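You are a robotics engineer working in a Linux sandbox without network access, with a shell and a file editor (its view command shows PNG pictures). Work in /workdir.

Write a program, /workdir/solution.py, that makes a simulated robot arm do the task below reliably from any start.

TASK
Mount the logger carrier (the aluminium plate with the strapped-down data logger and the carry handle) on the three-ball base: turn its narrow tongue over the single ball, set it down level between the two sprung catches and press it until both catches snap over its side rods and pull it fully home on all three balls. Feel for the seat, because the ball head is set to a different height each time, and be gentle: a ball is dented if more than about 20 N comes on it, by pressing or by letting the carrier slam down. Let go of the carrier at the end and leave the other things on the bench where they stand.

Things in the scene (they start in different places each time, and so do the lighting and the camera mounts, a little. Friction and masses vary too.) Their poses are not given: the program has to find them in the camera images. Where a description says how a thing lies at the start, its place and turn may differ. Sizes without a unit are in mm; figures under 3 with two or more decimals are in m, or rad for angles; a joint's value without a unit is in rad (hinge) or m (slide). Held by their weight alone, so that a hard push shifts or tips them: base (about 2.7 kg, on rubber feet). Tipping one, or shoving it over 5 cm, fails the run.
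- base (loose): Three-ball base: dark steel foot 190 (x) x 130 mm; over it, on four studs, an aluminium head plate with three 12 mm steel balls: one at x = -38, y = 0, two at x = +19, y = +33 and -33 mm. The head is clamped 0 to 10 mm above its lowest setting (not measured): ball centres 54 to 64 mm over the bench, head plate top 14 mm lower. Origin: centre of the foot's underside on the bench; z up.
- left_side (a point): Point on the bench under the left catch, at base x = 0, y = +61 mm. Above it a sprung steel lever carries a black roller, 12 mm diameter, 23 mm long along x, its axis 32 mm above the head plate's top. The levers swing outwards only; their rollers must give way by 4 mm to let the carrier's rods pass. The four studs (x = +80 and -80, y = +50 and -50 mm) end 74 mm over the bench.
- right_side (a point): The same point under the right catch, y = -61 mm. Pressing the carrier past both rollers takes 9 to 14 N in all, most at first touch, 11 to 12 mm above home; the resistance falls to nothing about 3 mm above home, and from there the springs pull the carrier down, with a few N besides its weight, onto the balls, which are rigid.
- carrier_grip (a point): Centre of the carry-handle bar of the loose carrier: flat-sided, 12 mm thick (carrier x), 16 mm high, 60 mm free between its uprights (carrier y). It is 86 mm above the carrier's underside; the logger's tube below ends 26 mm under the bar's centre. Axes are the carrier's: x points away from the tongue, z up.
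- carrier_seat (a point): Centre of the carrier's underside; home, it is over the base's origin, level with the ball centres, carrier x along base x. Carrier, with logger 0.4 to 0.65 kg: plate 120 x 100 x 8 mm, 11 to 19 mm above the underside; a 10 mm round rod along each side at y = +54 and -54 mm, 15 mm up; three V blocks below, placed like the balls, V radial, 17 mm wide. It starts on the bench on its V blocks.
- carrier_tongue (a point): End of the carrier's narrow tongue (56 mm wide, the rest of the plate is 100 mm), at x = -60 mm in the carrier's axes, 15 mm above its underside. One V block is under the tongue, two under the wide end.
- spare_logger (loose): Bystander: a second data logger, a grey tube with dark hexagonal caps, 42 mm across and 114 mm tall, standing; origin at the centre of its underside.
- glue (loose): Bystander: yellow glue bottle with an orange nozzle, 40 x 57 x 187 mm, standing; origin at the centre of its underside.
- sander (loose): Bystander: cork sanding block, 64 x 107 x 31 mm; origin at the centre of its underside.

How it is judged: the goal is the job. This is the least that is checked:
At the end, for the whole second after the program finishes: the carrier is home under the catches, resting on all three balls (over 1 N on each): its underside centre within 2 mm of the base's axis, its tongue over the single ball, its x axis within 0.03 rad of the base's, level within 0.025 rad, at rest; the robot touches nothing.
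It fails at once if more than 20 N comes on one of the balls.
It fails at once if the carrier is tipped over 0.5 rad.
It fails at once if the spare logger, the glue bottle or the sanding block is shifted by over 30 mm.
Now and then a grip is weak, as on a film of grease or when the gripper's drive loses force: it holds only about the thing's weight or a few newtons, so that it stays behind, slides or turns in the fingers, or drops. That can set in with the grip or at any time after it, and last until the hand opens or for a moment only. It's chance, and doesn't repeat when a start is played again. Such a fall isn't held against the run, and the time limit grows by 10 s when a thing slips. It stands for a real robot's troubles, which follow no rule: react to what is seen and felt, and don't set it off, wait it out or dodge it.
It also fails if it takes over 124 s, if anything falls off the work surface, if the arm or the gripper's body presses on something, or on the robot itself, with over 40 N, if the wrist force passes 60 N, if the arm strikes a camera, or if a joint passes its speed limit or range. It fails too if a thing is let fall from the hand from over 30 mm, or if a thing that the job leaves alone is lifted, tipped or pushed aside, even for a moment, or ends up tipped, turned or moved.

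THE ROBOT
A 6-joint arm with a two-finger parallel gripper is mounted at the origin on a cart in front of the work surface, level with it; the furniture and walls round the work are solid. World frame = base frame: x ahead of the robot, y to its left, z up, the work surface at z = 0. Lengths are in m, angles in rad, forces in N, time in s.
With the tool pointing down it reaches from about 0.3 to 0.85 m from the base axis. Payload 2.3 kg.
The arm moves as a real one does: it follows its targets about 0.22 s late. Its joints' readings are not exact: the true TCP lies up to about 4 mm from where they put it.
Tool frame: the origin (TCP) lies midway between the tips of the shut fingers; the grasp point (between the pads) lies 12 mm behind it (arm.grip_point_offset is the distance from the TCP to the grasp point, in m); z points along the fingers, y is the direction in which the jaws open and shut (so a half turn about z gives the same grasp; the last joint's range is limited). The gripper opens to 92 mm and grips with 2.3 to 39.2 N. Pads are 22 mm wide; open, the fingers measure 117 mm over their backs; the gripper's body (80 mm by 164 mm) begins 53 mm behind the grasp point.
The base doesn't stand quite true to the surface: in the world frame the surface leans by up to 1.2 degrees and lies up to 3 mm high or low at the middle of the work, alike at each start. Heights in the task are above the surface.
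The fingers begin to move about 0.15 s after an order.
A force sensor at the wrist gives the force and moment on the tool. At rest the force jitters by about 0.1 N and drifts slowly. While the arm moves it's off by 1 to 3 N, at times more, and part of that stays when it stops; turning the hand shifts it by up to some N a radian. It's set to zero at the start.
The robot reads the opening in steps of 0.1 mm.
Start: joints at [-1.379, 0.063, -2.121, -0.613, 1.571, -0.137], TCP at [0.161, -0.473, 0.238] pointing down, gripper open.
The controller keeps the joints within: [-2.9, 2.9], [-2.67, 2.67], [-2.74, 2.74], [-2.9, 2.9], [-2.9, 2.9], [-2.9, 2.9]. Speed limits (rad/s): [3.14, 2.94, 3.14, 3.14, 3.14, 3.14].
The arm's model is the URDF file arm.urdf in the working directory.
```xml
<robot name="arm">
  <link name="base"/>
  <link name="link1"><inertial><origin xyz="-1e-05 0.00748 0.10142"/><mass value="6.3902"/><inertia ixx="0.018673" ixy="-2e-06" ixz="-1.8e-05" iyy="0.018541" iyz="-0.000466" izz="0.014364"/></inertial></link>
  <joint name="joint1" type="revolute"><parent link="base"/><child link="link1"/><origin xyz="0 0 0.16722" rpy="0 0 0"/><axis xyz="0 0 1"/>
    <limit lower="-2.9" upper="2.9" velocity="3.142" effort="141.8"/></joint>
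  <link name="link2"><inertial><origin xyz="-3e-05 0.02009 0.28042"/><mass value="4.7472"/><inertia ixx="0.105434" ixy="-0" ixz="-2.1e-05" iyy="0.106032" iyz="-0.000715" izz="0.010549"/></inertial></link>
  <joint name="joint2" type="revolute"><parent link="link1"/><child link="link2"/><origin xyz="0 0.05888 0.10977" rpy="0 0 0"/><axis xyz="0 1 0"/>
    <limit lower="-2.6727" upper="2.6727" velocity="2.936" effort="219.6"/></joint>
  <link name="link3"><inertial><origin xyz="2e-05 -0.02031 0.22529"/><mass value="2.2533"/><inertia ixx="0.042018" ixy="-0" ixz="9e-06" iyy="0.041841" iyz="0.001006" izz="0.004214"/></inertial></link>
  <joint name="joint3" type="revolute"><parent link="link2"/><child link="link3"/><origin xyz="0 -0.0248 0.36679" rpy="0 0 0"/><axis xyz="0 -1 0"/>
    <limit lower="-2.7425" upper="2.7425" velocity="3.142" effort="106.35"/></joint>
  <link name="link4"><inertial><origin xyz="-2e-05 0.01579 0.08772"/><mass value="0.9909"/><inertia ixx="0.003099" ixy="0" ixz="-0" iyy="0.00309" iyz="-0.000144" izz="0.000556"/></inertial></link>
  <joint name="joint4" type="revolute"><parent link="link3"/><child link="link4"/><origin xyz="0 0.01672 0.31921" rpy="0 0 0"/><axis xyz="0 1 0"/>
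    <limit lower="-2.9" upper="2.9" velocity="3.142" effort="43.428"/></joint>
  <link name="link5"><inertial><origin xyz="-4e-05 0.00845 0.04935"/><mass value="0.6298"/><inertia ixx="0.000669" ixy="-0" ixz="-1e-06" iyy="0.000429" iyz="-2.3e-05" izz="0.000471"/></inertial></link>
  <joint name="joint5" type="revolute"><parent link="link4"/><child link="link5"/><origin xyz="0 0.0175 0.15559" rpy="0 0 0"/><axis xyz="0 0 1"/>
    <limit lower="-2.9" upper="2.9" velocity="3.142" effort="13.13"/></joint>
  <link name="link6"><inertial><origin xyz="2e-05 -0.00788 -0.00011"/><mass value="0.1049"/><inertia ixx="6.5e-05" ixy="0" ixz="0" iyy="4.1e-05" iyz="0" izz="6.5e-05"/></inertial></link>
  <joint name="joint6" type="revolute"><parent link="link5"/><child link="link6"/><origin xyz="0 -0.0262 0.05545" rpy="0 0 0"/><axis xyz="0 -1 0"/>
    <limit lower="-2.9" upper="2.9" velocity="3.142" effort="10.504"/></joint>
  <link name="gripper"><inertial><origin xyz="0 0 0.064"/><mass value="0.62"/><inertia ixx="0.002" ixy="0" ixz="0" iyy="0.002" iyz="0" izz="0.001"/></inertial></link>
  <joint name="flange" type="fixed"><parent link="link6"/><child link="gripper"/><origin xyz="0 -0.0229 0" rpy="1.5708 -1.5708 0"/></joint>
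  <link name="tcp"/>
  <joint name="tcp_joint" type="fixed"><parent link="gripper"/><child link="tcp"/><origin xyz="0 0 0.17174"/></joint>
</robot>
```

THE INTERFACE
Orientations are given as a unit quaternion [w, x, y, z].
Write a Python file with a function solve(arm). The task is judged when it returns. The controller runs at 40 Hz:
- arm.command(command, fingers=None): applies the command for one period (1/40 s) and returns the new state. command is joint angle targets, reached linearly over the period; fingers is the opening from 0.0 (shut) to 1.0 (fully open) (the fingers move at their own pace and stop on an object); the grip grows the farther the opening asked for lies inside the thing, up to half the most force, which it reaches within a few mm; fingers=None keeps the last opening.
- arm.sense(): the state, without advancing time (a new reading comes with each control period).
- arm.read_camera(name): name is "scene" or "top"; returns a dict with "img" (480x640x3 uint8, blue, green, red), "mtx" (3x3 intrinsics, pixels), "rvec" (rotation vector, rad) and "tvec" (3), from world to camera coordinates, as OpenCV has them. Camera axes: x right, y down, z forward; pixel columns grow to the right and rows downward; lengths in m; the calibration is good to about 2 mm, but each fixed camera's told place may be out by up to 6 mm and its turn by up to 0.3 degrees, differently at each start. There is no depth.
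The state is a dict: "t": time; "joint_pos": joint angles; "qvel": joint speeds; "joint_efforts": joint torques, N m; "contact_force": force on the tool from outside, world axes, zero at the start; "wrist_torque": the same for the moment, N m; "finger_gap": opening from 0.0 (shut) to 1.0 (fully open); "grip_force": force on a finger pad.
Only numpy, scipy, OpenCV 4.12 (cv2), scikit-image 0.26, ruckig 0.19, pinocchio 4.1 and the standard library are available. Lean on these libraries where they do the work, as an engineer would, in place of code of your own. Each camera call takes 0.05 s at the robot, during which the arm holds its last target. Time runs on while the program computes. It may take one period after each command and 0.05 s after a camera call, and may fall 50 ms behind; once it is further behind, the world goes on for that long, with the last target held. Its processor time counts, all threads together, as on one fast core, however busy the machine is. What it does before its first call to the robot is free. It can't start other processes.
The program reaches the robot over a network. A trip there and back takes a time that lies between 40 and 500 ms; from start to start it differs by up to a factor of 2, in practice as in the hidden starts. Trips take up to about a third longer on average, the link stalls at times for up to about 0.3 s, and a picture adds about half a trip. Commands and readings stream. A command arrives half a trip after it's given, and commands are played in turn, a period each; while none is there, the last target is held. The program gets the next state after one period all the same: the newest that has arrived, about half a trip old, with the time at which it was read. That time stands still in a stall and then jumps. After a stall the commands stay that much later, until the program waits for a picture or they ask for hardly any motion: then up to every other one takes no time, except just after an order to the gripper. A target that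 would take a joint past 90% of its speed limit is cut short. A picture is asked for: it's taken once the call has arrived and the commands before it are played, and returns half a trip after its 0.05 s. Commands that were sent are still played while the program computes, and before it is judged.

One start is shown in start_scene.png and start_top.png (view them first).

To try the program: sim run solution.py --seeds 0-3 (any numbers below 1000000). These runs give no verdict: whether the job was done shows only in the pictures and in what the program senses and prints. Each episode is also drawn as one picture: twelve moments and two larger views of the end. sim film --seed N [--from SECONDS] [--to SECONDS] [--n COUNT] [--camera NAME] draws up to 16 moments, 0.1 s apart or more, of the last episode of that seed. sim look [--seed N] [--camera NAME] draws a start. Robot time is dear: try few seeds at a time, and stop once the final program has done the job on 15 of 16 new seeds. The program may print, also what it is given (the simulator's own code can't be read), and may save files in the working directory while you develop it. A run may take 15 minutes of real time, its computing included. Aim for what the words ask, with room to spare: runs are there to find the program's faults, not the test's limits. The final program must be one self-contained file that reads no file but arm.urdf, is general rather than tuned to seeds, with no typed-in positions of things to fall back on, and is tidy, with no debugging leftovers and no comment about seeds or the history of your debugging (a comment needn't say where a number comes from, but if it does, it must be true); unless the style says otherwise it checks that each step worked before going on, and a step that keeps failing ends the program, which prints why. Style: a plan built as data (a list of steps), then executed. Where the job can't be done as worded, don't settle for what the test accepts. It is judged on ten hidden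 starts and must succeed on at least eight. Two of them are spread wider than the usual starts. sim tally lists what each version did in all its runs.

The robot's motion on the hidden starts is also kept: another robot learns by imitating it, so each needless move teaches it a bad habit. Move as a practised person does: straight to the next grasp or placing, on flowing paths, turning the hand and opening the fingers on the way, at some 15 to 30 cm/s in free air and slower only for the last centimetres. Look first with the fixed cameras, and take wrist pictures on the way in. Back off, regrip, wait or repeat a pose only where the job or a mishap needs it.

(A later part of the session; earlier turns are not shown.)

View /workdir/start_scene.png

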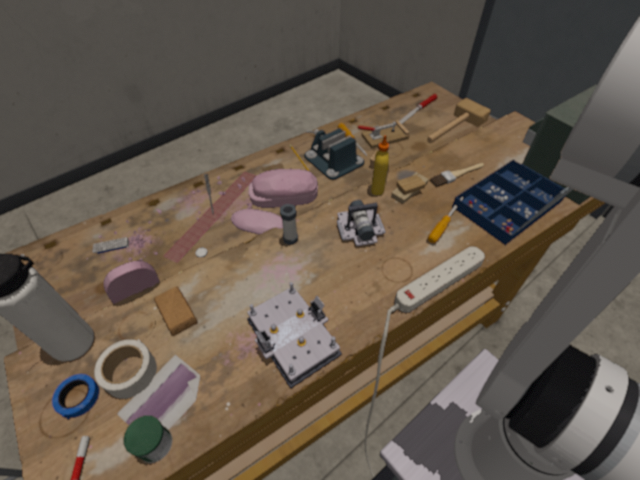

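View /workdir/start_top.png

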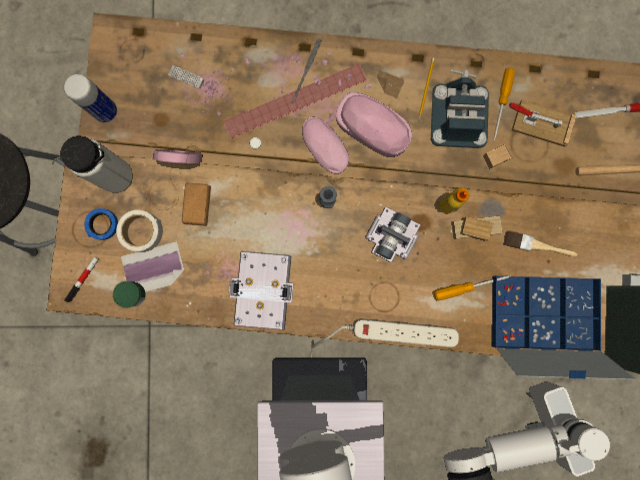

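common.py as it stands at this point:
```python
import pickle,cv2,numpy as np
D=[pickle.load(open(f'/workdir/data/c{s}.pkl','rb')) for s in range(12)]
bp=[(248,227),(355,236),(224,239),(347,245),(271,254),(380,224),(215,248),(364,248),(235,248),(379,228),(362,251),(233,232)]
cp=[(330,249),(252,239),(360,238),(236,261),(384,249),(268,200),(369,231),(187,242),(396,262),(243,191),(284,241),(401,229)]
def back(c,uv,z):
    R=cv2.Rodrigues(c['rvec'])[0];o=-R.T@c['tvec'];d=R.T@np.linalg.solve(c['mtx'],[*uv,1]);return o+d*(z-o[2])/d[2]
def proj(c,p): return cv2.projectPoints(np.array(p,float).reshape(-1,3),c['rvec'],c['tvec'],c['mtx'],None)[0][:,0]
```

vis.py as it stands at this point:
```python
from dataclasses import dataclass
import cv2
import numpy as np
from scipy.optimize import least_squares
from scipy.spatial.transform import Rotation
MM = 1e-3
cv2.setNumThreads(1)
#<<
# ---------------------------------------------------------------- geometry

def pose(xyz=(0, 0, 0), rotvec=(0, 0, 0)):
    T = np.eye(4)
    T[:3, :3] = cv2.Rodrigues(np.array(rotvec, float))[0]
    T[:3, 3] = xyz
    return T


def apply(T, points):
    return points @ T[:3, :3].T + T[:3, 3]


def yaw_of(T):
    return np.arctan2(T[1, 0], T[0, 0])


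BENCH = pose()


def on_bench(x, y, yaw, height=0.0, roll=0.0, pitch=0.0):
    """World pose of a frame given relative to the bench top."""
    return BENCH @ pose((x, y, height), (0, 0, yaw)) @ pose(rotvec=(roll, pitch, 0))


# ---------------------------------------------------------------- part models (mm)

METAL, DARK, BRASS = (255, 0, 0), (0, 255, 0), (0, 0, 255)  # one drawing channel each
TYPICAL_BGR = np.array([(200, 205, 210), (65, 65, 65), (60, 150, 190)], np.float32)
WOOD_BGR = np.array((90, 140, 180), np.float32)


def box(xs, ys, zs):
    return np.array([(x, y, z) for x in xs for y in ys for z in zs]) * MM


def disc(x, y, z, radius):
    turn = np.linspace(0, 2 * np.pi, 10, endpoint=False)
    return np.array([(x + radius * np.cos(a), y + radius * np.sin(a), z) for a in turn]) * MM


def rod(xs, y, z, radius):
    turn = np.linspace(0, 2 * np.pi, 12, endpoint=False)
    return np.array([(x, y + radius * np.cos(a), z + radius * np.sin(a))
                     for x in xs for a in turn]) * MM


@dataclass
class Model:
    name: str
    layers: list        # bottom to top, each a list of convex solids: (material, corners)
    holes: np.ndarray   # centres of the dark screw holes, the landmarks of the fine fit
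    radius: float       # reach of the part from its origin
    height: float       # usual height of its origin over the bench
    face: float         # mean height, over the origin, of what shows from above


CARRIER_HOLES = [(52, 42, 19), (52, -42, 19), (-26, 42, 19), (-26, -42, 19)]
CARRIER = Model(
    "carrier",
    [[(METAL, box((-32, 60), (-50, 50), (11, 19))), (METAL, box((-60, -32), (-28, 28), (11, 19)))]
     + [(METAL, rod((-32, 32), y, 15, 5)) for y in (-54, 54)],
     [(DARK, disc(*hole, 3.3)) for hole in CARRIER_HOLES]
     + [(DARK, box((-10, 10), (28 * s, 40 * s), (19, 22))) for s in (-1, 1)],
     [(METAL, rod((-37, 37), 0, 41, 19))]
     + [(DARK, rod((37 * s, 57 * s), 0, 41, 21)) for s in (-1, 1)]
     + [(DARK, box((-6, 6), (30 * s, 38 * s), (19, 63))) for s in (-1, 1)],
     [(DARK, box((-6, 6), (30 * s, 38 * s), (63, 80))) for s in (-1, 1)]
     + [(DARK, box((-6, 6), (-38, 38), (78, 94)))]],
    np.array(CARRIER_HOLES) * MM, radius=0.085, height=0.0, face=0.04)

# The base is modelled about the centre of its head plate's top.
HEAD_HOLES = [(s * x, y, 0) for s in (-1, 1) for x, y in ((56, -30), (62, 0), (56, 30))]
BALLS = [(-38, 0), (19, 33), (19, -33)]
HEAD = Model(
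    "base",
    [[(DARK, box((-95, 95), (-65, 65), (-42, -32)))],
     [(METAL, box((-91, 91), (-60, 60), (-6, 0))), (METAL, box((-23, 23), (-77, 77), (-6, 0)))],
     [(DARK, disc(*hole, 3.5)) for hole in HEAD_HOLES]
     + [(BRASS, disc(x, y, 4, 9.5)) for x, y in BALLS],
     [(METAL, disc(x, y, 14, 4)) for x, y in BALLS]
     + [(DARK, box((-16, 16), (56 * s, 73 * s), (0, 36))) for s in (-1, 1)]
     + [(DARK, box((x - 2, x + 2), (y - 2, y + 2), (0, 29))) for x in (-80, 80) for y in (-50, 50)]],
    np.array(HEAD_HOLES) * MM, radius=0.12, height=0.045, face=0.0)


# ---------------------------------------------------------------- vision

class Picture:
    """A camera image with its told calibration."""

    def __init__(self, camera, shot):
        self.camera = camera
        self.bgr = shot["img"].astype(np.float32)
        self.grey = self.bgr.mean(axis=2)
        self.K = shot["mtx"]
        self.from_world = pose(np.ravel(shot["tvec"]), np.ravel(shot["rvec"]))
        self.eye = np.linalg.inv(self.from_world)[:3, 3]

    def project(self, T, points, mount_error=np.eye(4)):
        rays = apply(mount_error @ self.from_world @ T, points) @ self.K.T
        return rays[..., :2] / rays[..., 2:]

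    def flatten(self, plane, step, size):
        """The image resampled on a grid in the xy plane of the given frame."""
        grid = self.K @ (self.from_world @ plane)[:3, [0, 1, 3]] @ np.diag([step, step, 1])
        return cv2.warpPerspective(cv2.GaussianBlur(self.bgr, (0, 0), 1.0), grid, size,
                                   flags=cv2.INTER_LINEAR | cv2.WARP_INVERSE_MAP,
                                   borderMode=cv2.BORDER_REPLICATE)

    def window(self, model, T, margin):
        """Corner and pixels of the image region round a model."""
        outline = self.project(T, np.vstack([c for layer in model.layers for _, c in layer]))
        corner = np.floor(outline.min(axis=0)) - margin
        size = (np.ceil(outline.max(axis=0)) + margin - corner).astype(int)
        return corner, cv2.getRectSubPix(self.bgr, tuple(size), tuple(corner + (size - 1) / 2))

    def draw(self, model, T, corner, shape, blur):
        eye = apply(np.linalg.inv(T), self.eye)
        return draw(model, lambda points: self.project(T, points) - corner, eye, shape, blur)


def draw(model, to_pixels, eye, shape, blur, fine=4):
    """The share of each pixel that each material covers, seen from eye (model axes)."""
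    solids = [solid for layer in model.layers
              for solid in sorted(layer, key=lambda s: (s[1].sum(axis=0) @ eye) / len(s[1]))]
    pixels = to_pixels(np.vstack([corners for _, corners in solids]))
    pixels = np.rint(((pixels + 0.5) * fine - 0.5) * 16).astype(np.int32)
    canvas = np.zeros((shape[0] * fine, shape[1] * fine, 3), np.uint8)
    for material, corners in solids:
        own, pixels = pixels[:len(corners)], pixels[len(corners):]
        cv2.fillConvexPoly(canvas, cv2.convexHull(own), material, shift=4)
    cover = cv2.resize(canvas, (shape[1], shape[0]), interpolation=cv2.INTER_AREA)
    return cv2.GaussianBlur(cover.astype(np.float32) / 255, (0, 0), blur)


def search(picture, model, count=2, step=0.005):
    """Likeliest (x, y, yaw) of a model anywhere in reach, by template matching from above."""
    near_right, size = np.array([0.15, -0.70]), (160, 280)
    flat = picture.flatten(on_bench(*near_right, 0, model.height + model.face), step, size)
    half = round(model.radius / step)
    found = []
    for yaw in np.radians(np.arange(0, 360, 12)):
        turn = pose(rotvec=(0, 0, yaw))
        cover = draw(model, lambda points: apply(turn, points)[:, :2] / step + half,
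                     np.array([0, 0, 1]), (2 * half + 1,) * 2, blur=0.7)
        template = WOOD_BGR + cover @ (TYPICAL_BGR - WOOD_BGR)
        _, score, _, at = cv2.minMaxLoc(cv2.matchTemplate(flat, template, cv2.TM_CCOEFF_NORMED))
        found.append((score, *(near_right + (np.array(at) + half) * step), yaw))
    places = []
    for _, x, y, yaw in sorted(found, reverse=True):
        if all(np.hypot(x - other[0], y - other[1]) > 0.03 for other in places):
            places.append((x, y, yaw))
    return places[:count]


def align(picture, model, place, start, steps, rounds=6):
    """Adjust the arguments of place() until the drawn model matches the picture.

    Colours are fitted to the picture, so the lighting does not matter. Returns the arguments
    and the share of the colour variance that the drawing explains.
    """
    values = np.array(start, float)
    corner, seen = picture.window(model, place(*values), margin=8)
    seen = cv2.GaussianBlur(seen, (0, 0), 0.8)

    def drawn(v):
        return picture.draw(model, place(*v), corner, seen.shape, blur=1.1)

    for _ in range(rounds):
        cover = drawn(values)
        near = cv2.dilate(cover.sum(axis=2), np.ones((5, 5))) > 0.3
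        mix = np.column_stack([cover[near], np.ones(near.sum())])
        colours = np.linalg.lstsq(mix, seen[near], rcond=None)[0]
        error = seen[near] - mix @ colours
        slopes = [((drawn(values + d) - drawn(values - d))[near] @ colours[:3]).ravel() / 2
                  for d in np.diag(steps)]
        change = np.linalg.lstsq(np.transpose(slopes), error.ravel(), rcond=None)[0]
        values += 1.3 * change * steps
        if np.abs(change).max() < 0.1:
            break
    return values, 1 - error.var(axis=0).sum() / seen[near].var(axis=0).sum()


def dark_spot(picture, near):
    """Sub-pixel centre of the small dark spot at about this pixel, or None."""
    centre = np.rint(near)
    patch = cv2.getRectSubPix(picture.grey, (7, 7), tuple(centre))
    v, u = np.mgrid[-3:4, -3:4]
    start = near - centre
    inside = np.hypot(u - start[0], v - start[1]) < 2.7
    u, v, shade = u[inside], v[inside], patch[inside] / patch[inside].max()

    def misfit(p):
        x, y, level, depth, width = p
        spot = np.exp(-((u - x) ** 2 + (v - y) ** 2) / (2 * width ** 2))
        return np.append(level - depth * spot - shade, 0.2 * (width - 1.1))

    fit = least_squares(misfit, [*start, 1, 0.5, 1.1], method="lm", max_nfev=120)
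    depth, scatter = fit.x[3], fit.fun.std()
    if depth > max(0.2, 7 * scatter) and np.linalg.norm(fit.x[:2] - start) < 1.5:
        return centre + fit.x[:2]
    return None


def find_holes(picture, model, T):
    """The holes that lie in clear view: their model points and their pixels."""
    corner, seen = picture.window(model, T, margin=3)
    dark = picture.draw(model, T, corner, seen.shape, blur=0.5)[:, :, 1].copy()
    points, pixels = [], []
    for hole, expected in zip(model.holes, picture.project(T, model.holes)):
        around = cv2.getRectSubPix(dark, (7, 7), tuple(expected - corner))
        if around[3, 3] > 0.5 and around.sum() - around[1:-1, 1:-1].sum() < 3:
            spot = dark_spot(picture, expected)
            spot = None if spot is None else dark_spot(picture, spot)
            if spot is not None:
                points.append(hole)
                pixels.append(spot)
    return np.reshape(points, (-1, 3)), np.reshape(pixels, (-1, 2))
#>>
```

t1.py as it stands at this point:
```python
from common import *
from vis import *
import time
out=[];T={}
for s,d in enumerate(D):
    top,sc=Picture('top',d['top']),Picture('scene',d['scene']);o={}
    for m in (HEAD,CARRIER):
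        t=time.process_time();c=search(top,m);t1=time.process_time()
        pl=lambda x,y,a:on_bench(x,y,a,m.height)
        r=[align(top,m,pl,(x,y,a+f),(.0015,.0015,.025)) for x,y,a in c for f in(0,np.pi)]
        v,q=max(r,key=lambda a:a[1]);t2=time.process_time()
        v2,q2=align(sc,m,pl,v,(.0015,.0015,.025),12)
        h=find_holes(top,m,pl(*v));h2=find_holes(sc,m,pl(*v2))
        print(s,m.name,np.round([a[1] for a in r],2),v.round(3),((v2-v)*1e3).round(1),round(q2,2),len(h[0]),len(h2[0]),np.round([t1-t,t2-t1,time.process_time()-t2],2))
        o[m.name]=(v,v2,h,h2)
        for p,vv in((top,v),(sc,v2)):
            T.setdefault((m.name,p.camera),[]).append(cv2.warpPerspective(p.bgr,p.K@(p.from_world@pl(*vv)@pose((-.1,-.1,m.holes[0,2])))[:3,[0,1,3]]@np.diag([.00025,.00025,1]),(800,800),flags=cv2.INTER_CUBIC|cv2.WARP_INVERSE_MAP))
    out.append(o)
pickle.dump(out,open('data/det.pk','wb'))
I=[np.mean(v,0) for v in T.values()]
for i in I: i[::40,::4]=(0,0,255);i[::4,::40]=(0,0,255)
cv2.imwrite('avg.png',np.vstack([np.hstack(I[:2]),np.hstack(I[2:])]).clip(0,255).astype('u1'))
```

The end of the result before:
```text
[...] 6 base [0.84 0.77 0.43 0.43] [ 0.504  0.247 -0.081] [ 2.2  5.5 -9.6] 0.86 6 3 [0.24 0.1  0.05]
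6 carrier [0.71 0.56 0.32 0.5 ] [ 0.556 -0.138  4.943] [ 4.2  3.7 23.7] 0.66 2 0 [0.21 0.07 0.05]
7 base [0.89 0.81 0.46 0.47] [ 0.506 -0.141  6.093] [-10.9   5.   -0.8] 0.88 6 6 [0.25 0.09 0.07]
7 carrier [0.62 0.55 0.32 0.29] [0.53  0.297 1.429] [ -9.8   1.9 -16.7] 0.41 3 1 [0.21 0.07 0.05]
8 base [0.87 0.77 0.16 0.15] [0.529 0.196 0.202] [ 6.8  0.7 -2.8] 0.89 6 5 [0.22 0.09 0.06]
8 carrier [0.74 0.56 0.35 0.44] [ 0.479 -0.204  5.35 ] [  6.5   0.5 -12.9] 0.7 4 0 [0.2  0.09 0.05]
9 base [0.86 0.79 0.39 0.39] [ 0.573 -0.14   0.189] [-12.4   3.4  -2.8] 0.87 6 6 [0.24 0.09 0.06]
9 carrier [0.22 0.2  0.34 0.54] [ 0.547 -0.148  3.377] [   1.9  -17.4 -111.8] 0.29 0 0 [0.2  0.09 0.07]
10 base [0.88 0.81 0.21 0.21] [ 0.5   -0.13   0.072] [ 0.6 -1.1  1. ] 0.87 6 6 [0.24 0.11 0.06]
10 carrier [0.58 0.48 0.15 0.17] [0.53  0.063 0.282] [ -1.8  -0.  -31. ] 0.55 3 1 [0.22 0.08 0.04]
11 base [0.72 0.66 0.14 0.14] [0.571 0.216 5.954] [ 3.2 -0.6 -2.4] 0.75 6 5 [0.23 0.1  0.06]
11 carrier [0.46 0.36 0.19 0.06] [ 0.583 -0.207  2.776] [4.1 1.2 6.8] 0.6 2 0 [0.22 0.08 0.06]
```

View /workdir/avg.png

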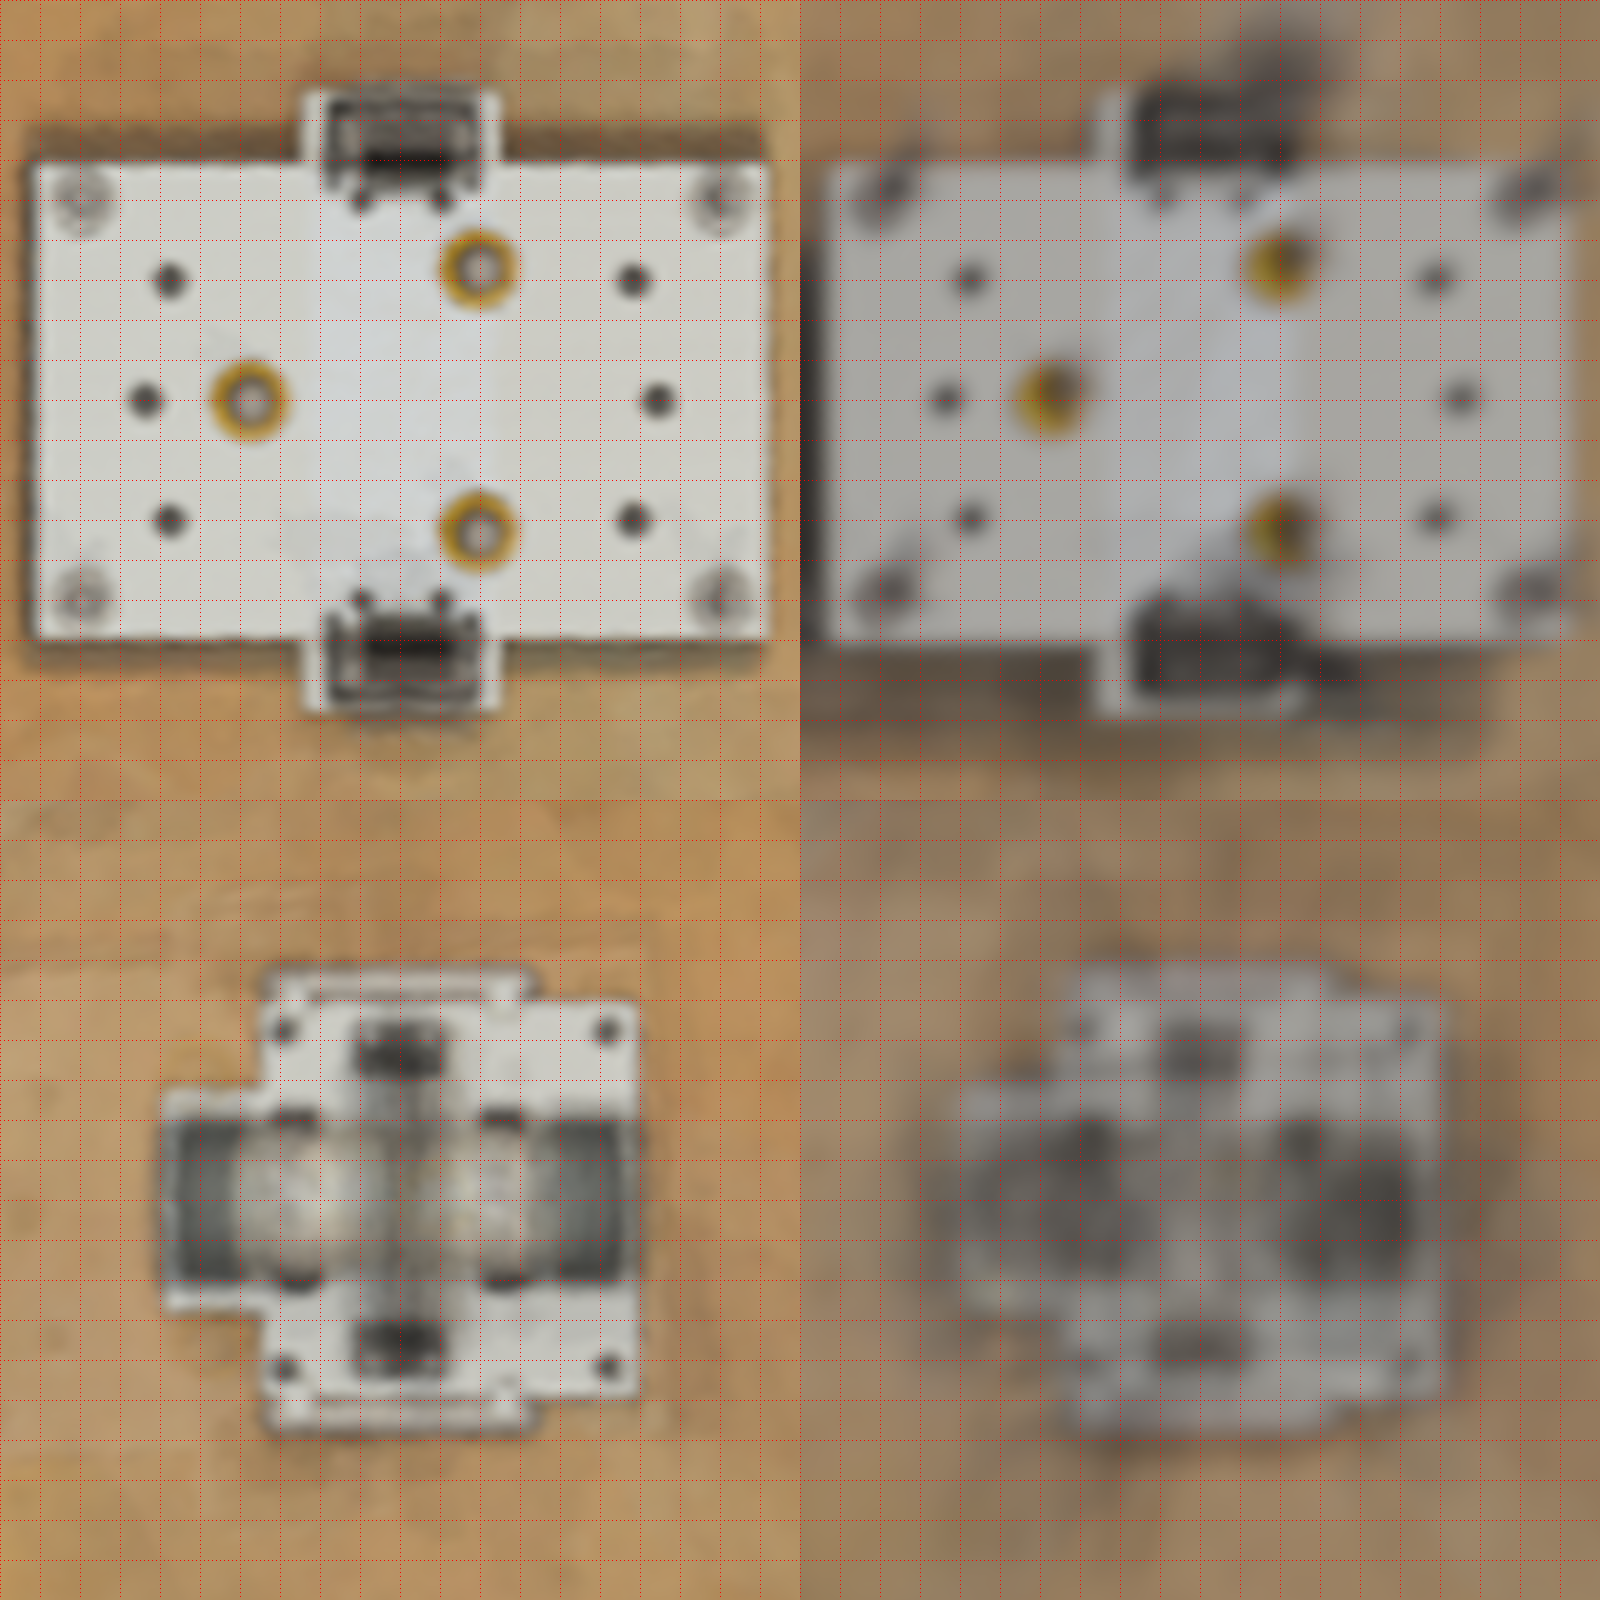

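```bash
cd /workdir; python3 - <<'E'
s=open('vis.py').read()
for a,b in [("(-26, 42, 19), (-26, -42","(-29, 42, 19), (-29, -42"),("(-32, 60)","(-35, 60)"),("(-60, -32)","(-60, -35)"),("rod((-32, 32)","rod((-35, 35)"),
("(DARK, box((-10, 10), (28 * s, 40 * s), (19, 22))) for s in (-1, 1)],","(DARK, box((-10, 10), (30 * s, 43 * s), (19, 22))) for s in (-1, 1)]\n     + [(DARK, box((21 * s, 31 * s), (-22, 22), (19, 30))) for s in (-1, 1)],"),
("(56, -30), (62, 0), (56, 30)","(58, -30), (64, 0), (58, 30)"),("(-91, 91)","(-92, 92)"),("(-23, 23)","(-25, 25)"),("(-16, 16), (56 * s, 73 * s)","(-17, 17), (55 * s, 74 * s)"),("count=2","count=3")]:
    assert a in s,a; s=s.replace(a,b)
open('vis.py','w').write(s)
E
OMP_NUM_THREADS=1 python3 t1.py | grep carr; cat > t2.py <<'E'
from common import *
from vis import *
out=pickle.load(open('data/det.pk','rb'));T=[]
for d,o in zip(D,out):
    p=Picture('scene',d['scene']);P=on_bench(*o['carrier'][1]);c=p.project(P,np.array([0,0,.04])).round()-40
    im=cv2.getRectSubPix(p.bgr,(81,81),tuple(c+40));r=WOOD_BGR+p.draw(CARRIER,P,c,(81,81),.8)@(TYPICAL_BGR-WOOD_BGR)
    a,b=[cv2.resize(i,(324,324),interpolation=cv2.INTER_CUBIC) for i in(im,r*.85)]
    for h in o['carrier'][3][1]: cv2.circle(a,tuple(((h-c+.5)*4).astype(int)),8,(0,0,255))
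    T.append(np.hstack([a,b]))
cv2.imwrite('cmp.png',np.vstack([np.hstack(T[i:i+3]) for i in range(0,12,3)]).clip(0,255).astype('u1'))
E
python3 t2.py
```

View /workdir/cmp.png

```text
0 carrier [0.66 0.56 0.15 0.09 0.14 0.11] [ 0.533 -0.018  3.552] [ -9.6  -1.3 -24. ] 0.65 3 1 [0.2  0.12 0.04]
1 carrier [0.64 0.6  0.19 0.21 0.16 0.1 ] [0.527 0.162 3.935] [  4.8  -6.  -14.5] 0.45 3 1 [0.24 0.14 0.05]
2 carrier [0.51 0.4  0.2  0.07 0.13 0.11] [ 0.54  -0.105  3.275] [-10.9   7.4 -21.8] 0.65 2 1 [0.23 0.1  0.05]
3 carrier [0.67 0.55 0.13 0.15 0.21 0.29] [0.481 0.207 2.992] [  0.3   6.8 -15.6] 0.67 4 2 [0.21 0.11 0.07]
4 carrier [0.78 0.6  0.15 0.11 0.34 0.39] [ 0.53  -0.181  2.419] [  6.3  -2.8 -16.6] 0.74 4 0 [0.2  0.13 0.04]
5 carrier [0.71 0.63 0.24 0.18 0.34 0.52] [0.646 0.118 1.709] [ 6.3  0.7 33.9] 0.6 4 1 [0.21 0.13 0.05]
6 carrier [0.77 0.61 0.41 0.37 0.32 0.5 ] [ 0.557 -0.138  4.942] [ 4.5  3.4 16.2] 0.7 2 0 [0.23 0.12 0.04]
7 carrier [0.66 0.58 0.34 0.31 0.37 0.42] [0.53  0.297 1.429] [ -6.5   1.6 -18. ] 0.48 2 3 [0.22 0.13 0.04]
8 carrier [0.8  0.61 0.34 0.48 0.12 0.09] [ 0.479 -0.204  5.346] [ 6.8  0.5 -5.4] 0.71 4 0 [0.21 0.12 0.05]
9 carrier [0.62 0.57 0.2  0.19 0.35 0.58] [0.663 0.202 0.957] [-7.9  0.7  1.2] 0.53 2 1 [0.22 0.11 0.04]
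10 carrier [0.64 0.52 0.11 0.12 0.14 0.13] [0.53  0.063 0.277] [-0.8 -1.4 -1.5] 0.61 3 1 [0.21 0.12 0.07]
11 carrier [0.49 0.39 0.22 0.08 0.15 0.14] [ 0.582 -0.208  2.77 ] [ 4.8  0.9 25.5] 0.63 2 0 [0.21 0.13 0.06]
```

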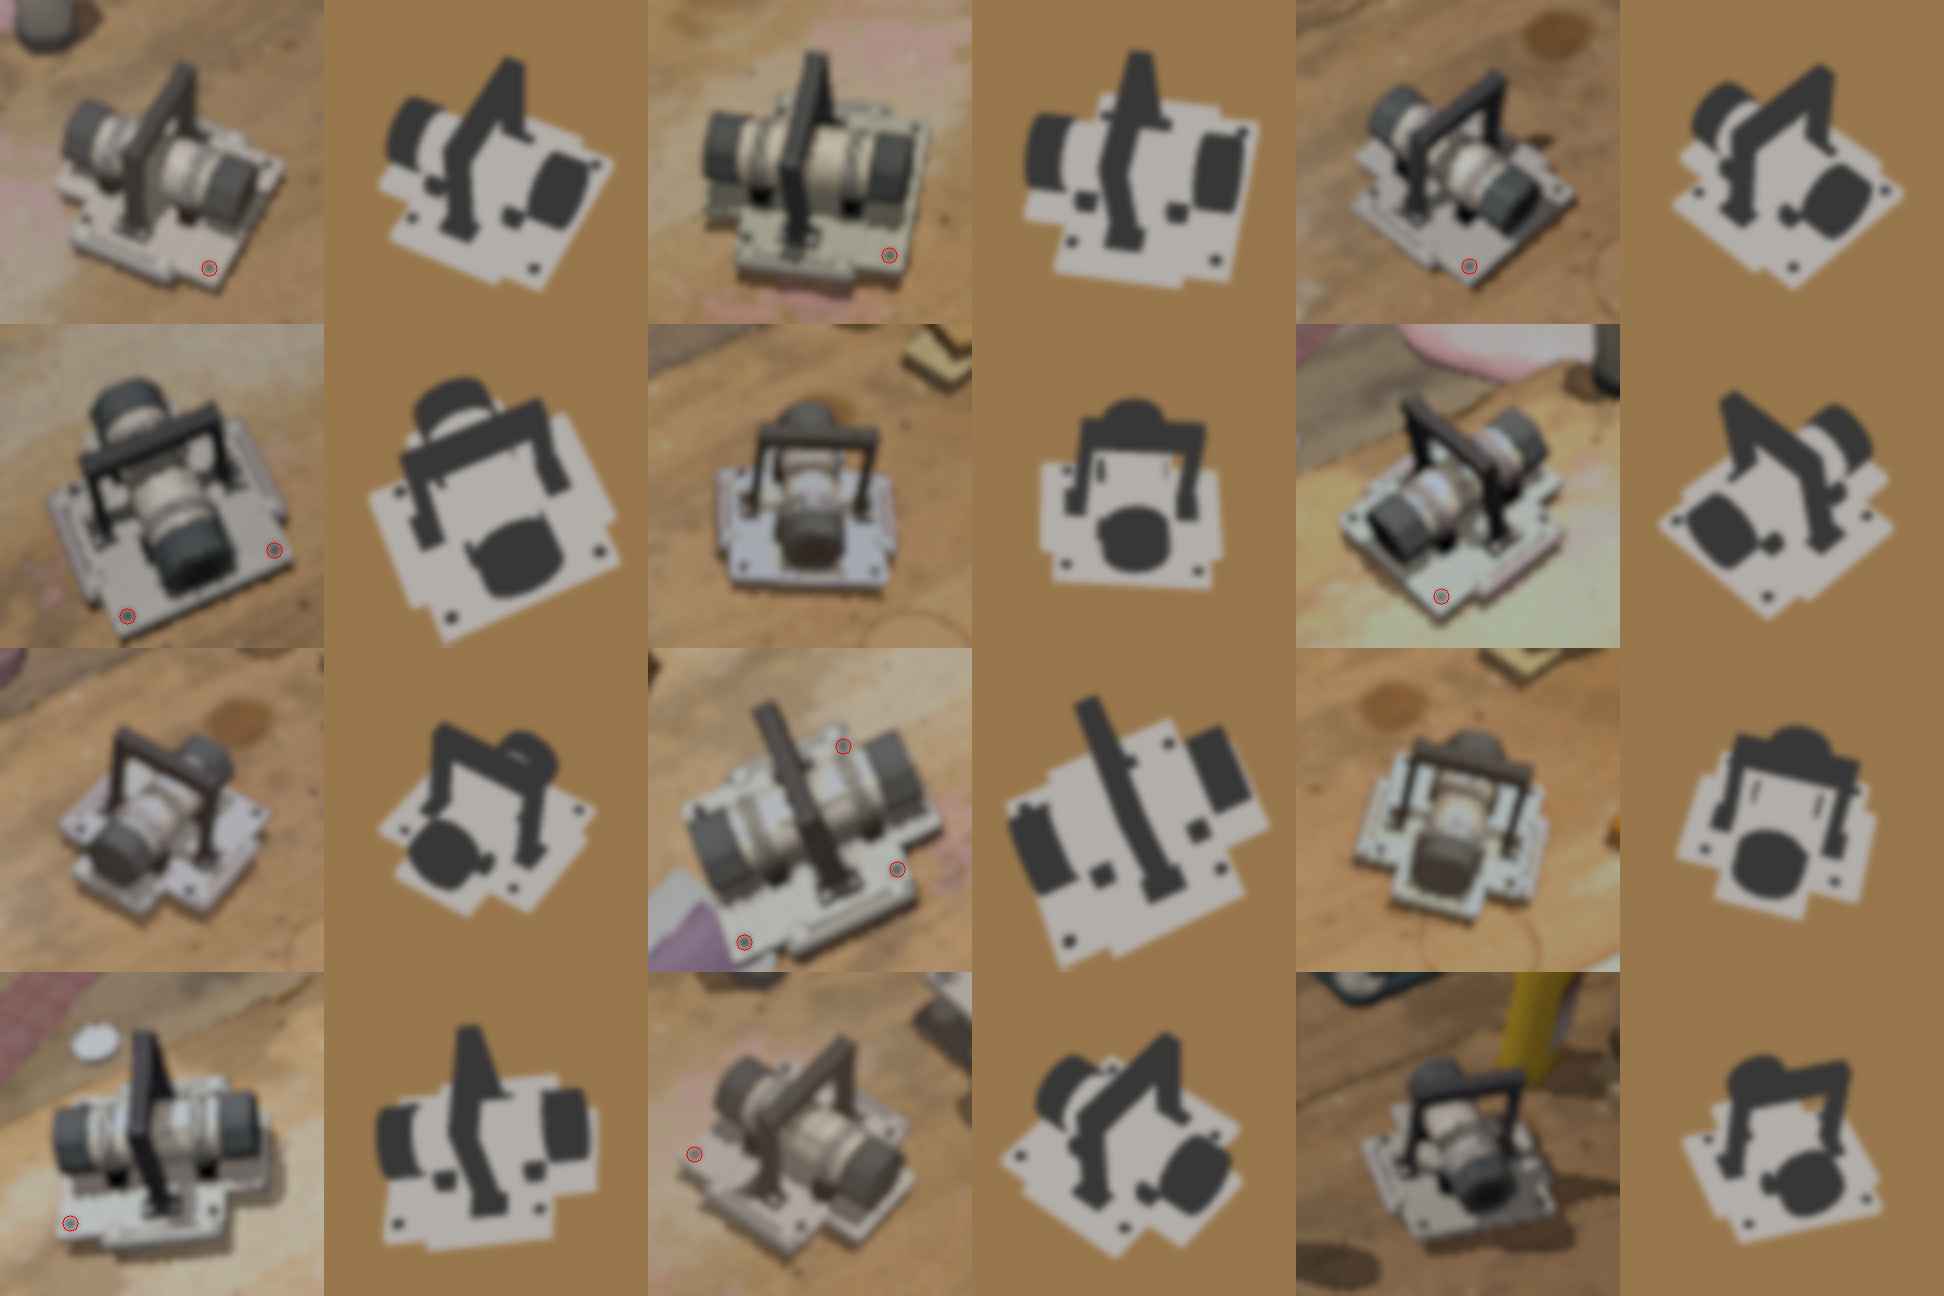

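```bash
cd /workdir; python3 - <<'E'
s=open('vis.py').read()
s=s.replace("38 * s","36 * s").replace("(-38, 38), (78","(-36, 36), (78").replace("0, 41, 19)","0, 42, 18)").replace("0, 41, 21)","0, 42, 20)")
s=s.replace("    return values, 1 - error","    if colours[0].sum() + colours[3].sum() < 1.5 * (colours[1].sum() + colours[3].sum()):\n        return values, 0.0  # the metal is no brighter than the dark parts: some other thing\n    return values, 1 - error")
s=s[:s.index('def dark_spot')]+'''def dark_spot(picture, near, fine=8):
    """Sub-pixel centre and contrast of the small dark spot at about this pixel."""
    centre = np.rint(near)
    patch = cv2.getRectSubPix(picture.grey, (13, 13), tuple(centre))
    patch = cv2.resize(patch / patch[4:9, 4:9].max(), None, fx=fine, fy=fine,
                       interpolation=cv2.INTER_CUBIC)
    dv, du = np.gradient(cv2.GaussianBlur(patch, (0, 0), 0.75 * fine), 1 / fine)
    (dvv, duv), duu = np.gradient(dv, 1 / fine), np.gradient(du, 1 / fine, axis=1)
    roundness = (duu + dvv) / 2 - np.hypot((duu - dvv) / 2, duv)  # zero along edges
    offsets = (np.indices(patch.shape)[::-1].reshape(2, -1).T + 0.5) / fine - 6.5
    distance = np.linalg.norm(centre + offsets - near, axis=1)
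    contrast = roundness.ravel()[distance < 1.0].max()
    weights = np.maximum(roundness.ravel() - contrast / 2, 1e-9) * (distance < 2.2)
    return centre + np.average(offsets, axis=0, weights=weights), contrast


def find_holes(picture, model, T):
    """The holes that lie in clear view: their model points and their pixels."""
    corner, seen = picture.window(model, T, margin=3)
    dark = picture.draw(model, T, corner, seen.shape, blur=0.5)[:, :, 1].copy()
    points, pixels = [], []
    for hole, expected in zip(model.holes, picture.project(T, model.holes)):
        around = cv2.getRectSubPix(dark, (7, 7), tuple(expected - corner))
        spot, contrast = dark_spot(picture, expected)
        if around[3, 3] > 0.5 and around.sum() - around[1:-1, 1:-1].sum() < 4 and contrast > 0.04:
            points.append(hole)
            pixels.append(spot)
    return np.reshape(points, (-1, 3)), np.reshape(pixels, (-1, 2))
#>>
'''
open('vis.py','w').write(s)
E
OMP_NUM_THREADS=1 python3 t1.py; cat > t3.py <<'E'
from common import *
from vis import *
np.set_printoptions(suppress=True,linewidth=150,precision=2)
out=pickle.load(open('data/det.pk','rb'))
P=[(Picture('top',d['top']),Picture('scene',d['scene'])) for d in D]
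# per-image hole residuals
for ps,o in zip(P,out):
    row=[]
    for m in (HEAD,CARRIER):
        for k in(0,1):
            pts,px=o[m.name][2+k];v=o[m.name][k]
            f=least_squares(lambda x:(ps[k].project(on_bench(*x,m.height),pts)-px).ravel(),v)
            row+=[np.r_[(f.x-v)*1e3,np.abs(f.fun).max()]]
    print(*row)
# bench texture matches
M=[]
for ps,o in zip(P,out):
    pl=pose((.3,-.5,0));F=[p.flatten(pl,.002,(350,500)) for p in ps];F=[np.log(f+5) for f in F];F=[f-cv2.GaussianBlur(f,(0,0),6) for f in F];m=[]
    for i in range(30,470,12):
        for j in range(30,320,12):
            a=F[0][i-12:i+13,j-12:j+13]
            if np.abs(a).max()>.4: continue
            r=cv2.matchTemplate(F[1][i-24:i+25,j-24:j+25],a,cv2.TM_CCOEFF_NORMED);_,sc,_,(u,v)=cv2.minMaxLoc(r)
            if sc>.88 and 0<u<24 and 0<v<24:
                q=r[v-1:v+2,u-1:u+2];g=np.array([q[1,2]-q[1,0],q[2,1]-q[0,1]])/2;x=(q[2,2]+q[0,0]-q[0,2]-q[2,0])/4
                H=np.array([[q[1,2]+q[1,0]-2*sc,x],[x,q[2,1]+q[0,1]-2*sc]])
                if np.linalg.eigvalsh(H).max()>-.04: continue
                dd=np.array([u,v])-12-np.linalg.solve(H,g);w=np.array([j,i,0])*.002
                m.append(np.r_[ps[0].project(pl,w),ps[1].project(pl,w+np.r_[dd,0]*.002),w[:2]+[.3,-.5]])
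    M.append(np.array(m))
print([len(m) for m in M])
def res(x,idx):
    B=pose((.55,0,x[0]*MM),(x[1]*MM,x[2]*MM,0));r=[]
    for n,s in enumerate(idx):
        e=x[3+12*n:15+12*n];E=[pose(e[k:k+3]*.003,e[k+3:k+6]*.0025) for k in(0,6)]
        H=[p.K@(E_@p.from_world@B)[:3,[0,1,3]] for p,E_ in zip(P[s],E)]
        d=(cv2.perspectiveTransform(M[s][None,:,:2],H[1]@np.linalg.inv(H[0]))[0]-M[s][:,2:4]).ravel()/.3
        r+=[d/(1+d*d/4)**.25,e]
    return np.concatenate(r)
for s in range(12):
    f=least_squares(res,np.zeros(15),args=([s],));print(f.x[:3],np.median(np.abs(f.fun))*.3,f.x[3:])
f=least_squares(res,np.zeros(3+144),args=(range(12),));print(f.x[:3],np.sqrt(np.diag(np.linalg.inv(f.jac.T@f.jac)))[:3],f.x[3:].reshape(12,12).mean(0))
E
OMP_NUM_THREADS=1 python3 t3.py
```

```text
0 base [0.88 0.8  0.   0.   0.17 0.18] [0.582 0.188 5.939] [-5.6 -3.9 -2.4] 0.87 6 6 [0.23 0.16 0.03]
0 carrier [0.67 0.57 0.   0.   0.   0.  ] [ 0.533 -0.018  3.553] [ -9.7  -1.2 -24. ] 0.65 4 2 [0.22 0.13 0.03]
1 base [0.8  0.74 0.   0.   0.   0.  ] [ 0.526 -0.101  0.313] [ 3.  -1.5  0.7] 0.81 6 6 [0.24 0.16 0.02]
1 carrier [0.64 0.61 0.   0.   0.   0.  ] [0.527 0.162 3.923] [ 4.8 -6.  -7.8] 0.46 4 2 [0.2  0.11 0.02]
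2 base [0.78 0.7  0.   0.   0.   0.  ] [0.545 0.24  6.001] [-8.8  2.2 -4. ] 0.77 6 6 [0.22 0.15 0.04]
2 carrier [0.51 0.4  0.   0.   0.   0.  ] [ 0.54  -0.105  3.279] [-11.2   8.  -27.7] 0.65 4 3 [0.22 0.11 0.05]
3 base [0.91 0.81 0.   0.   0.   0.  ] [ 0.517 -0.078  0.057] [ 0.8  9.6 -0.2] 0.83 6 6 [0.22 0.15 0.03]
3 carrier [0.67 0.55 0.   0.   0.   0.  ] [0.481 0.206 2.989] [  0.3   7.  -12.7] 0.68 4 3 [0.22 0.1  0.02]
4 base [0.87 0.77 0.37 0.36 0.   0.  ] [0.522 0.106 5.987] [ 4.  -1.8  1.1] 0.89 6 6 [0.22 0.18 0.02]
4 carrier [0.79 0.61 0.   0.   0.   0.  ] [ 0.53  -0.181  2.417] [  5.9  -2.6 -12.6] 0.75 4 2 [0.21 0.13 0.02]
5 base [0.87 0.8  0.36 0.37 0.   0.  ] [ 0.578 -0.166  6.128] [ 8.3 -1.   7.4] 0.86 6 6 [0.23 0.15 0.02]
5 carrier [0.72 0.64 0.   0.   0.   0.  ] [0.646 0.118 1.709] [ 5.9  0.8 36. ] 0.6 4 3 [0.22 0.12 0.03]
6 base [0.84 0.76 0.   0.   0.35 0.35] [ 0.504  0.247 -0.08 ] [  2.5   5.3 -11.3] 0.84 6 6 [0.22 0.17 0.03]
6 carrier [0.78 0.62 0.   0.   0.   0.  ] [ 0.557 -0.139  4.94 ] [ 4.2  3.6 14.6] 0.69 4 3 [0.22 0.13 0.05]
7 base [0.9  0.82 0.   0.  ] [ 0.506 -0.141  6.093] [-10.4   4.8  -1. ] 0.87 6 6 [0.23 0.1  0.03]
7 carrier [0.68 0.6  0.   0.   0.   0.  ] [0.53  0.297 1.428] [ -6.6   1.7 -21.8] 0.48 4 3 [0.22 0.12 0.02]
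8 base [0.87 0.78 0.   0.   0.33 0.33] [0.529 0.196 0.202] [ 7.1  0.9 -5.4] 0.88 6 6 [0.25 0.17 0.03]
8 carrier [0.81 0.62 0.   0.   0.   0.  ] [ 0.479 -0.204  5.347] [ 6.7  0.8 -5.9] 0.72 4 2 [0.21 0.13 0.03]
9 base [0.86 0.78 0.   0.   0.   0.  ] [ 0.573 -0.14   0.189] [-12.4   3.1  -3.6] 0.86 6 6 [0.24 0.14 0.03]
9 carrier [0.62 0.58 0.   0.   0.   0.  ] [0.663 0.201 0.959] [-8.5  0.9 -8.1] 0.54 4 2 [0.22 0.13 0.02]
10 base [0.89 0.82 0.   0.  ] [ 0.5   -0.13   0.072] [ 1.  -1.1  1.4] 0.86 6 6 [0.24 0.09 0.03]
10 carrier [0.65 0.53 0.   0.   0.   0.  ] [0.53  0.063 0.287] [ -0.8  -1.7 -21.7] 0.61 4 2 [0.2  0.11 0.04]
11 base [0.73 0.67 0.21 0.21 0.   0.  ] [0.571 0.216 5.954] [ 3.4 -0.7 -3.3] 0.74 6 6 [0.25 0.15 0.03]
11 carrier [0.5 0.4 0.  0.  0.  0. ] [ 0.582 -0.208  2.77 ] [ 4.4  1.3 15.6] 0.63 4 3 [0.22 0.14 0.02]
[ 0.26 -0.    1.92  0.17] [0.94 0.32 2.05 0.38] [ 0.56  1.01 -8.73  0.11] [ 1.2   1.25 21.81  0.11]
[-0.06  0.05  0.3   0.31] [-0.7  -0.23 -6.75  0.42] [1.6  0.07 4.58 0.12] [ 2.75 -0.48 14.67  0.15]
[ 0.01 -0.18 -2.61  0.28] [ 0.51  0.94 -0.03  0.18] [ 1.26 -0.2  -9.54  0.12] [ 1.48  0.   16.62  0.39]
[ 0.04 -0.02 -0.25  0.31] [-0.82 -0.04 -4.1   0.14] [-0.42 -0.15 -6.53  0.15] [1.35 0.16 5.95 0.18]
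[-0.06 -0.4  -2.98  0.2 ] [ 0.51 -0.18  6.28  0.22] [ 0.38 -0.02  2.87  0.21] [ 0.12  0.62 16.03  0.12]
[ 0.12  0.04 -0.01  0.18] [ 0.71 -1.64 -2.44  0.28] [ 0.26 -0.28 -4.39  0.22] [ -0.01  -0.4  -34.7    0.25]
[-0.   -0.29 -4.41  0.14] [ 1.   -0.25  4.44  0.26] [ 0.36 -0.94 -4.18  0.22] [ -0.39  -0.21 -20.57   0.29]
[-0.05 -0.01 -0.25  0.2 ] [-0.55 -0.32 -8.24  0.25] [ 0.67  2.32 -1.15  0.2 ] [0.06 0.84 9.72 0.13]
[ 0.31 -0.15  1.25  0.16] [ 0.64 -0.56  2.55  0.37] [ 0.58 -0.69 -1.46  0.28] [  0.03  -0.39 -13.42   0.02]
[ 0.01 -0.07  3.42  0.22] [ 0.96 -0.08  0.88  0.15] [ 2.73  1.54 -0.85  0.2 ] [  1.05   0.94 -10.84   0.1 ]
[0.1  0.13 1.49 0.28] [ 0.6  -1.44 -4.12  0.36] [ 0.12 -0.36  5.08  0.2 ] [ 1.81 -0.13 20.07  0.1 ]
[-0.16 -0.25  0.4   0.2 ] [1.35 0.29 2.93 0.12] [ 0.4  -0.36  1.41  0.3 ] [ -0.53   0.55 -15.69   0.41]
[142, 139, 146, 132, 147, 182, 138, 157, 124, 177, 149, 144]
[-1.64 15.59 -8.89] 0.06467806866949745 [-0.29 -0.56  0.16  0.98 -0.05  0.26  0.59  0.11 -0.26 -0.47  0.2  -0.17]
[ -1.85  14.38 -11.69] 0.061351688512171584 [-0.67  0.68 -0.59 -0.61 -0.67  0.31  0.14 -0.41  1.03 -0.03 -0.12 -0.27]
[-13.23  13.81 -11.61] 0.06613893406197055 [-0.15 -0.27  0.07  0.5   0.2   0.43  0.28  0.07 -0.13 -0.39 -0.24 -0.22]
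[ -6.38   8.2  -10.67] 0.07161600743693694 [ 0.87  0.27  0.21 -0.41  0.27 -0.12 -0.86  0.08 -0.37  0.49  0.01 -0.3 ]
[ 6.54  9.13 -8.25] 0.064732791374725 [-0.02 -0.12  0.05 -0.02  0.05  1.6   0.09  0.04 -0.09  0.13 -0.98 -1.21]
[ 2.94  7.23 -9.59] 0.049713602755424864 [ 0.11  0.2  -0.05 -0.17  0.05  1.18 -0.2  -0.05  0.09  0.06 -0.76 -1.02]
[  2.52   7.05 -11.2 ] 0.05195355973091347 [ 0.25  0.15  0.05 -0.36  0.76 -0.22 -0.28  0.01 -0.07 -0.17 -0.44  0.43]
[-7.39  9.15 -8.38] 0.04637834626731694 [ 0.06 -0.32  0.19  0.69  0.06 -0.99  0.14  0.12 -0.33 -0.3   0.86  0.68]
[  2.06   9.55 -16.97] 0.05774804632392483 [ 0.21  0.54 -0.19 -0.55 -0.01  0.24 -0.48 -0.16  0.33  0.17 -0.26 -0.38]
[ -2.58  15.29 -14.07] 0.05962212429535578 [-0.   -0.91  0.41  1.11  0.2   0.78  0.63  0.3  -0.71 -0.26 -0.19 -0.5 ]
[  0.19  13.73 -11.53] 0.04985013166697728 [ 0.21 -0.17  0.17 -0.02 -0.16 -0.15 -0.07  0.11 -0.3   0.37  0.23 -0.  ]
[-1.38  8.05 -8.89] 0.06735057493931382 [ 0.04  0.43 -0.2  -0.33 -0.02  0.11 -0.29 -0.16  0.33 -0.02 -0.14 -0.21]
[ -1.7   10.97 -10.93] [1.83 0.77 0.79] [ 0.05 -0.01  0.02  0.06  0.06  0.29 -0.02  0.   -0.04 -0.04 -0.14 -0.27]
```

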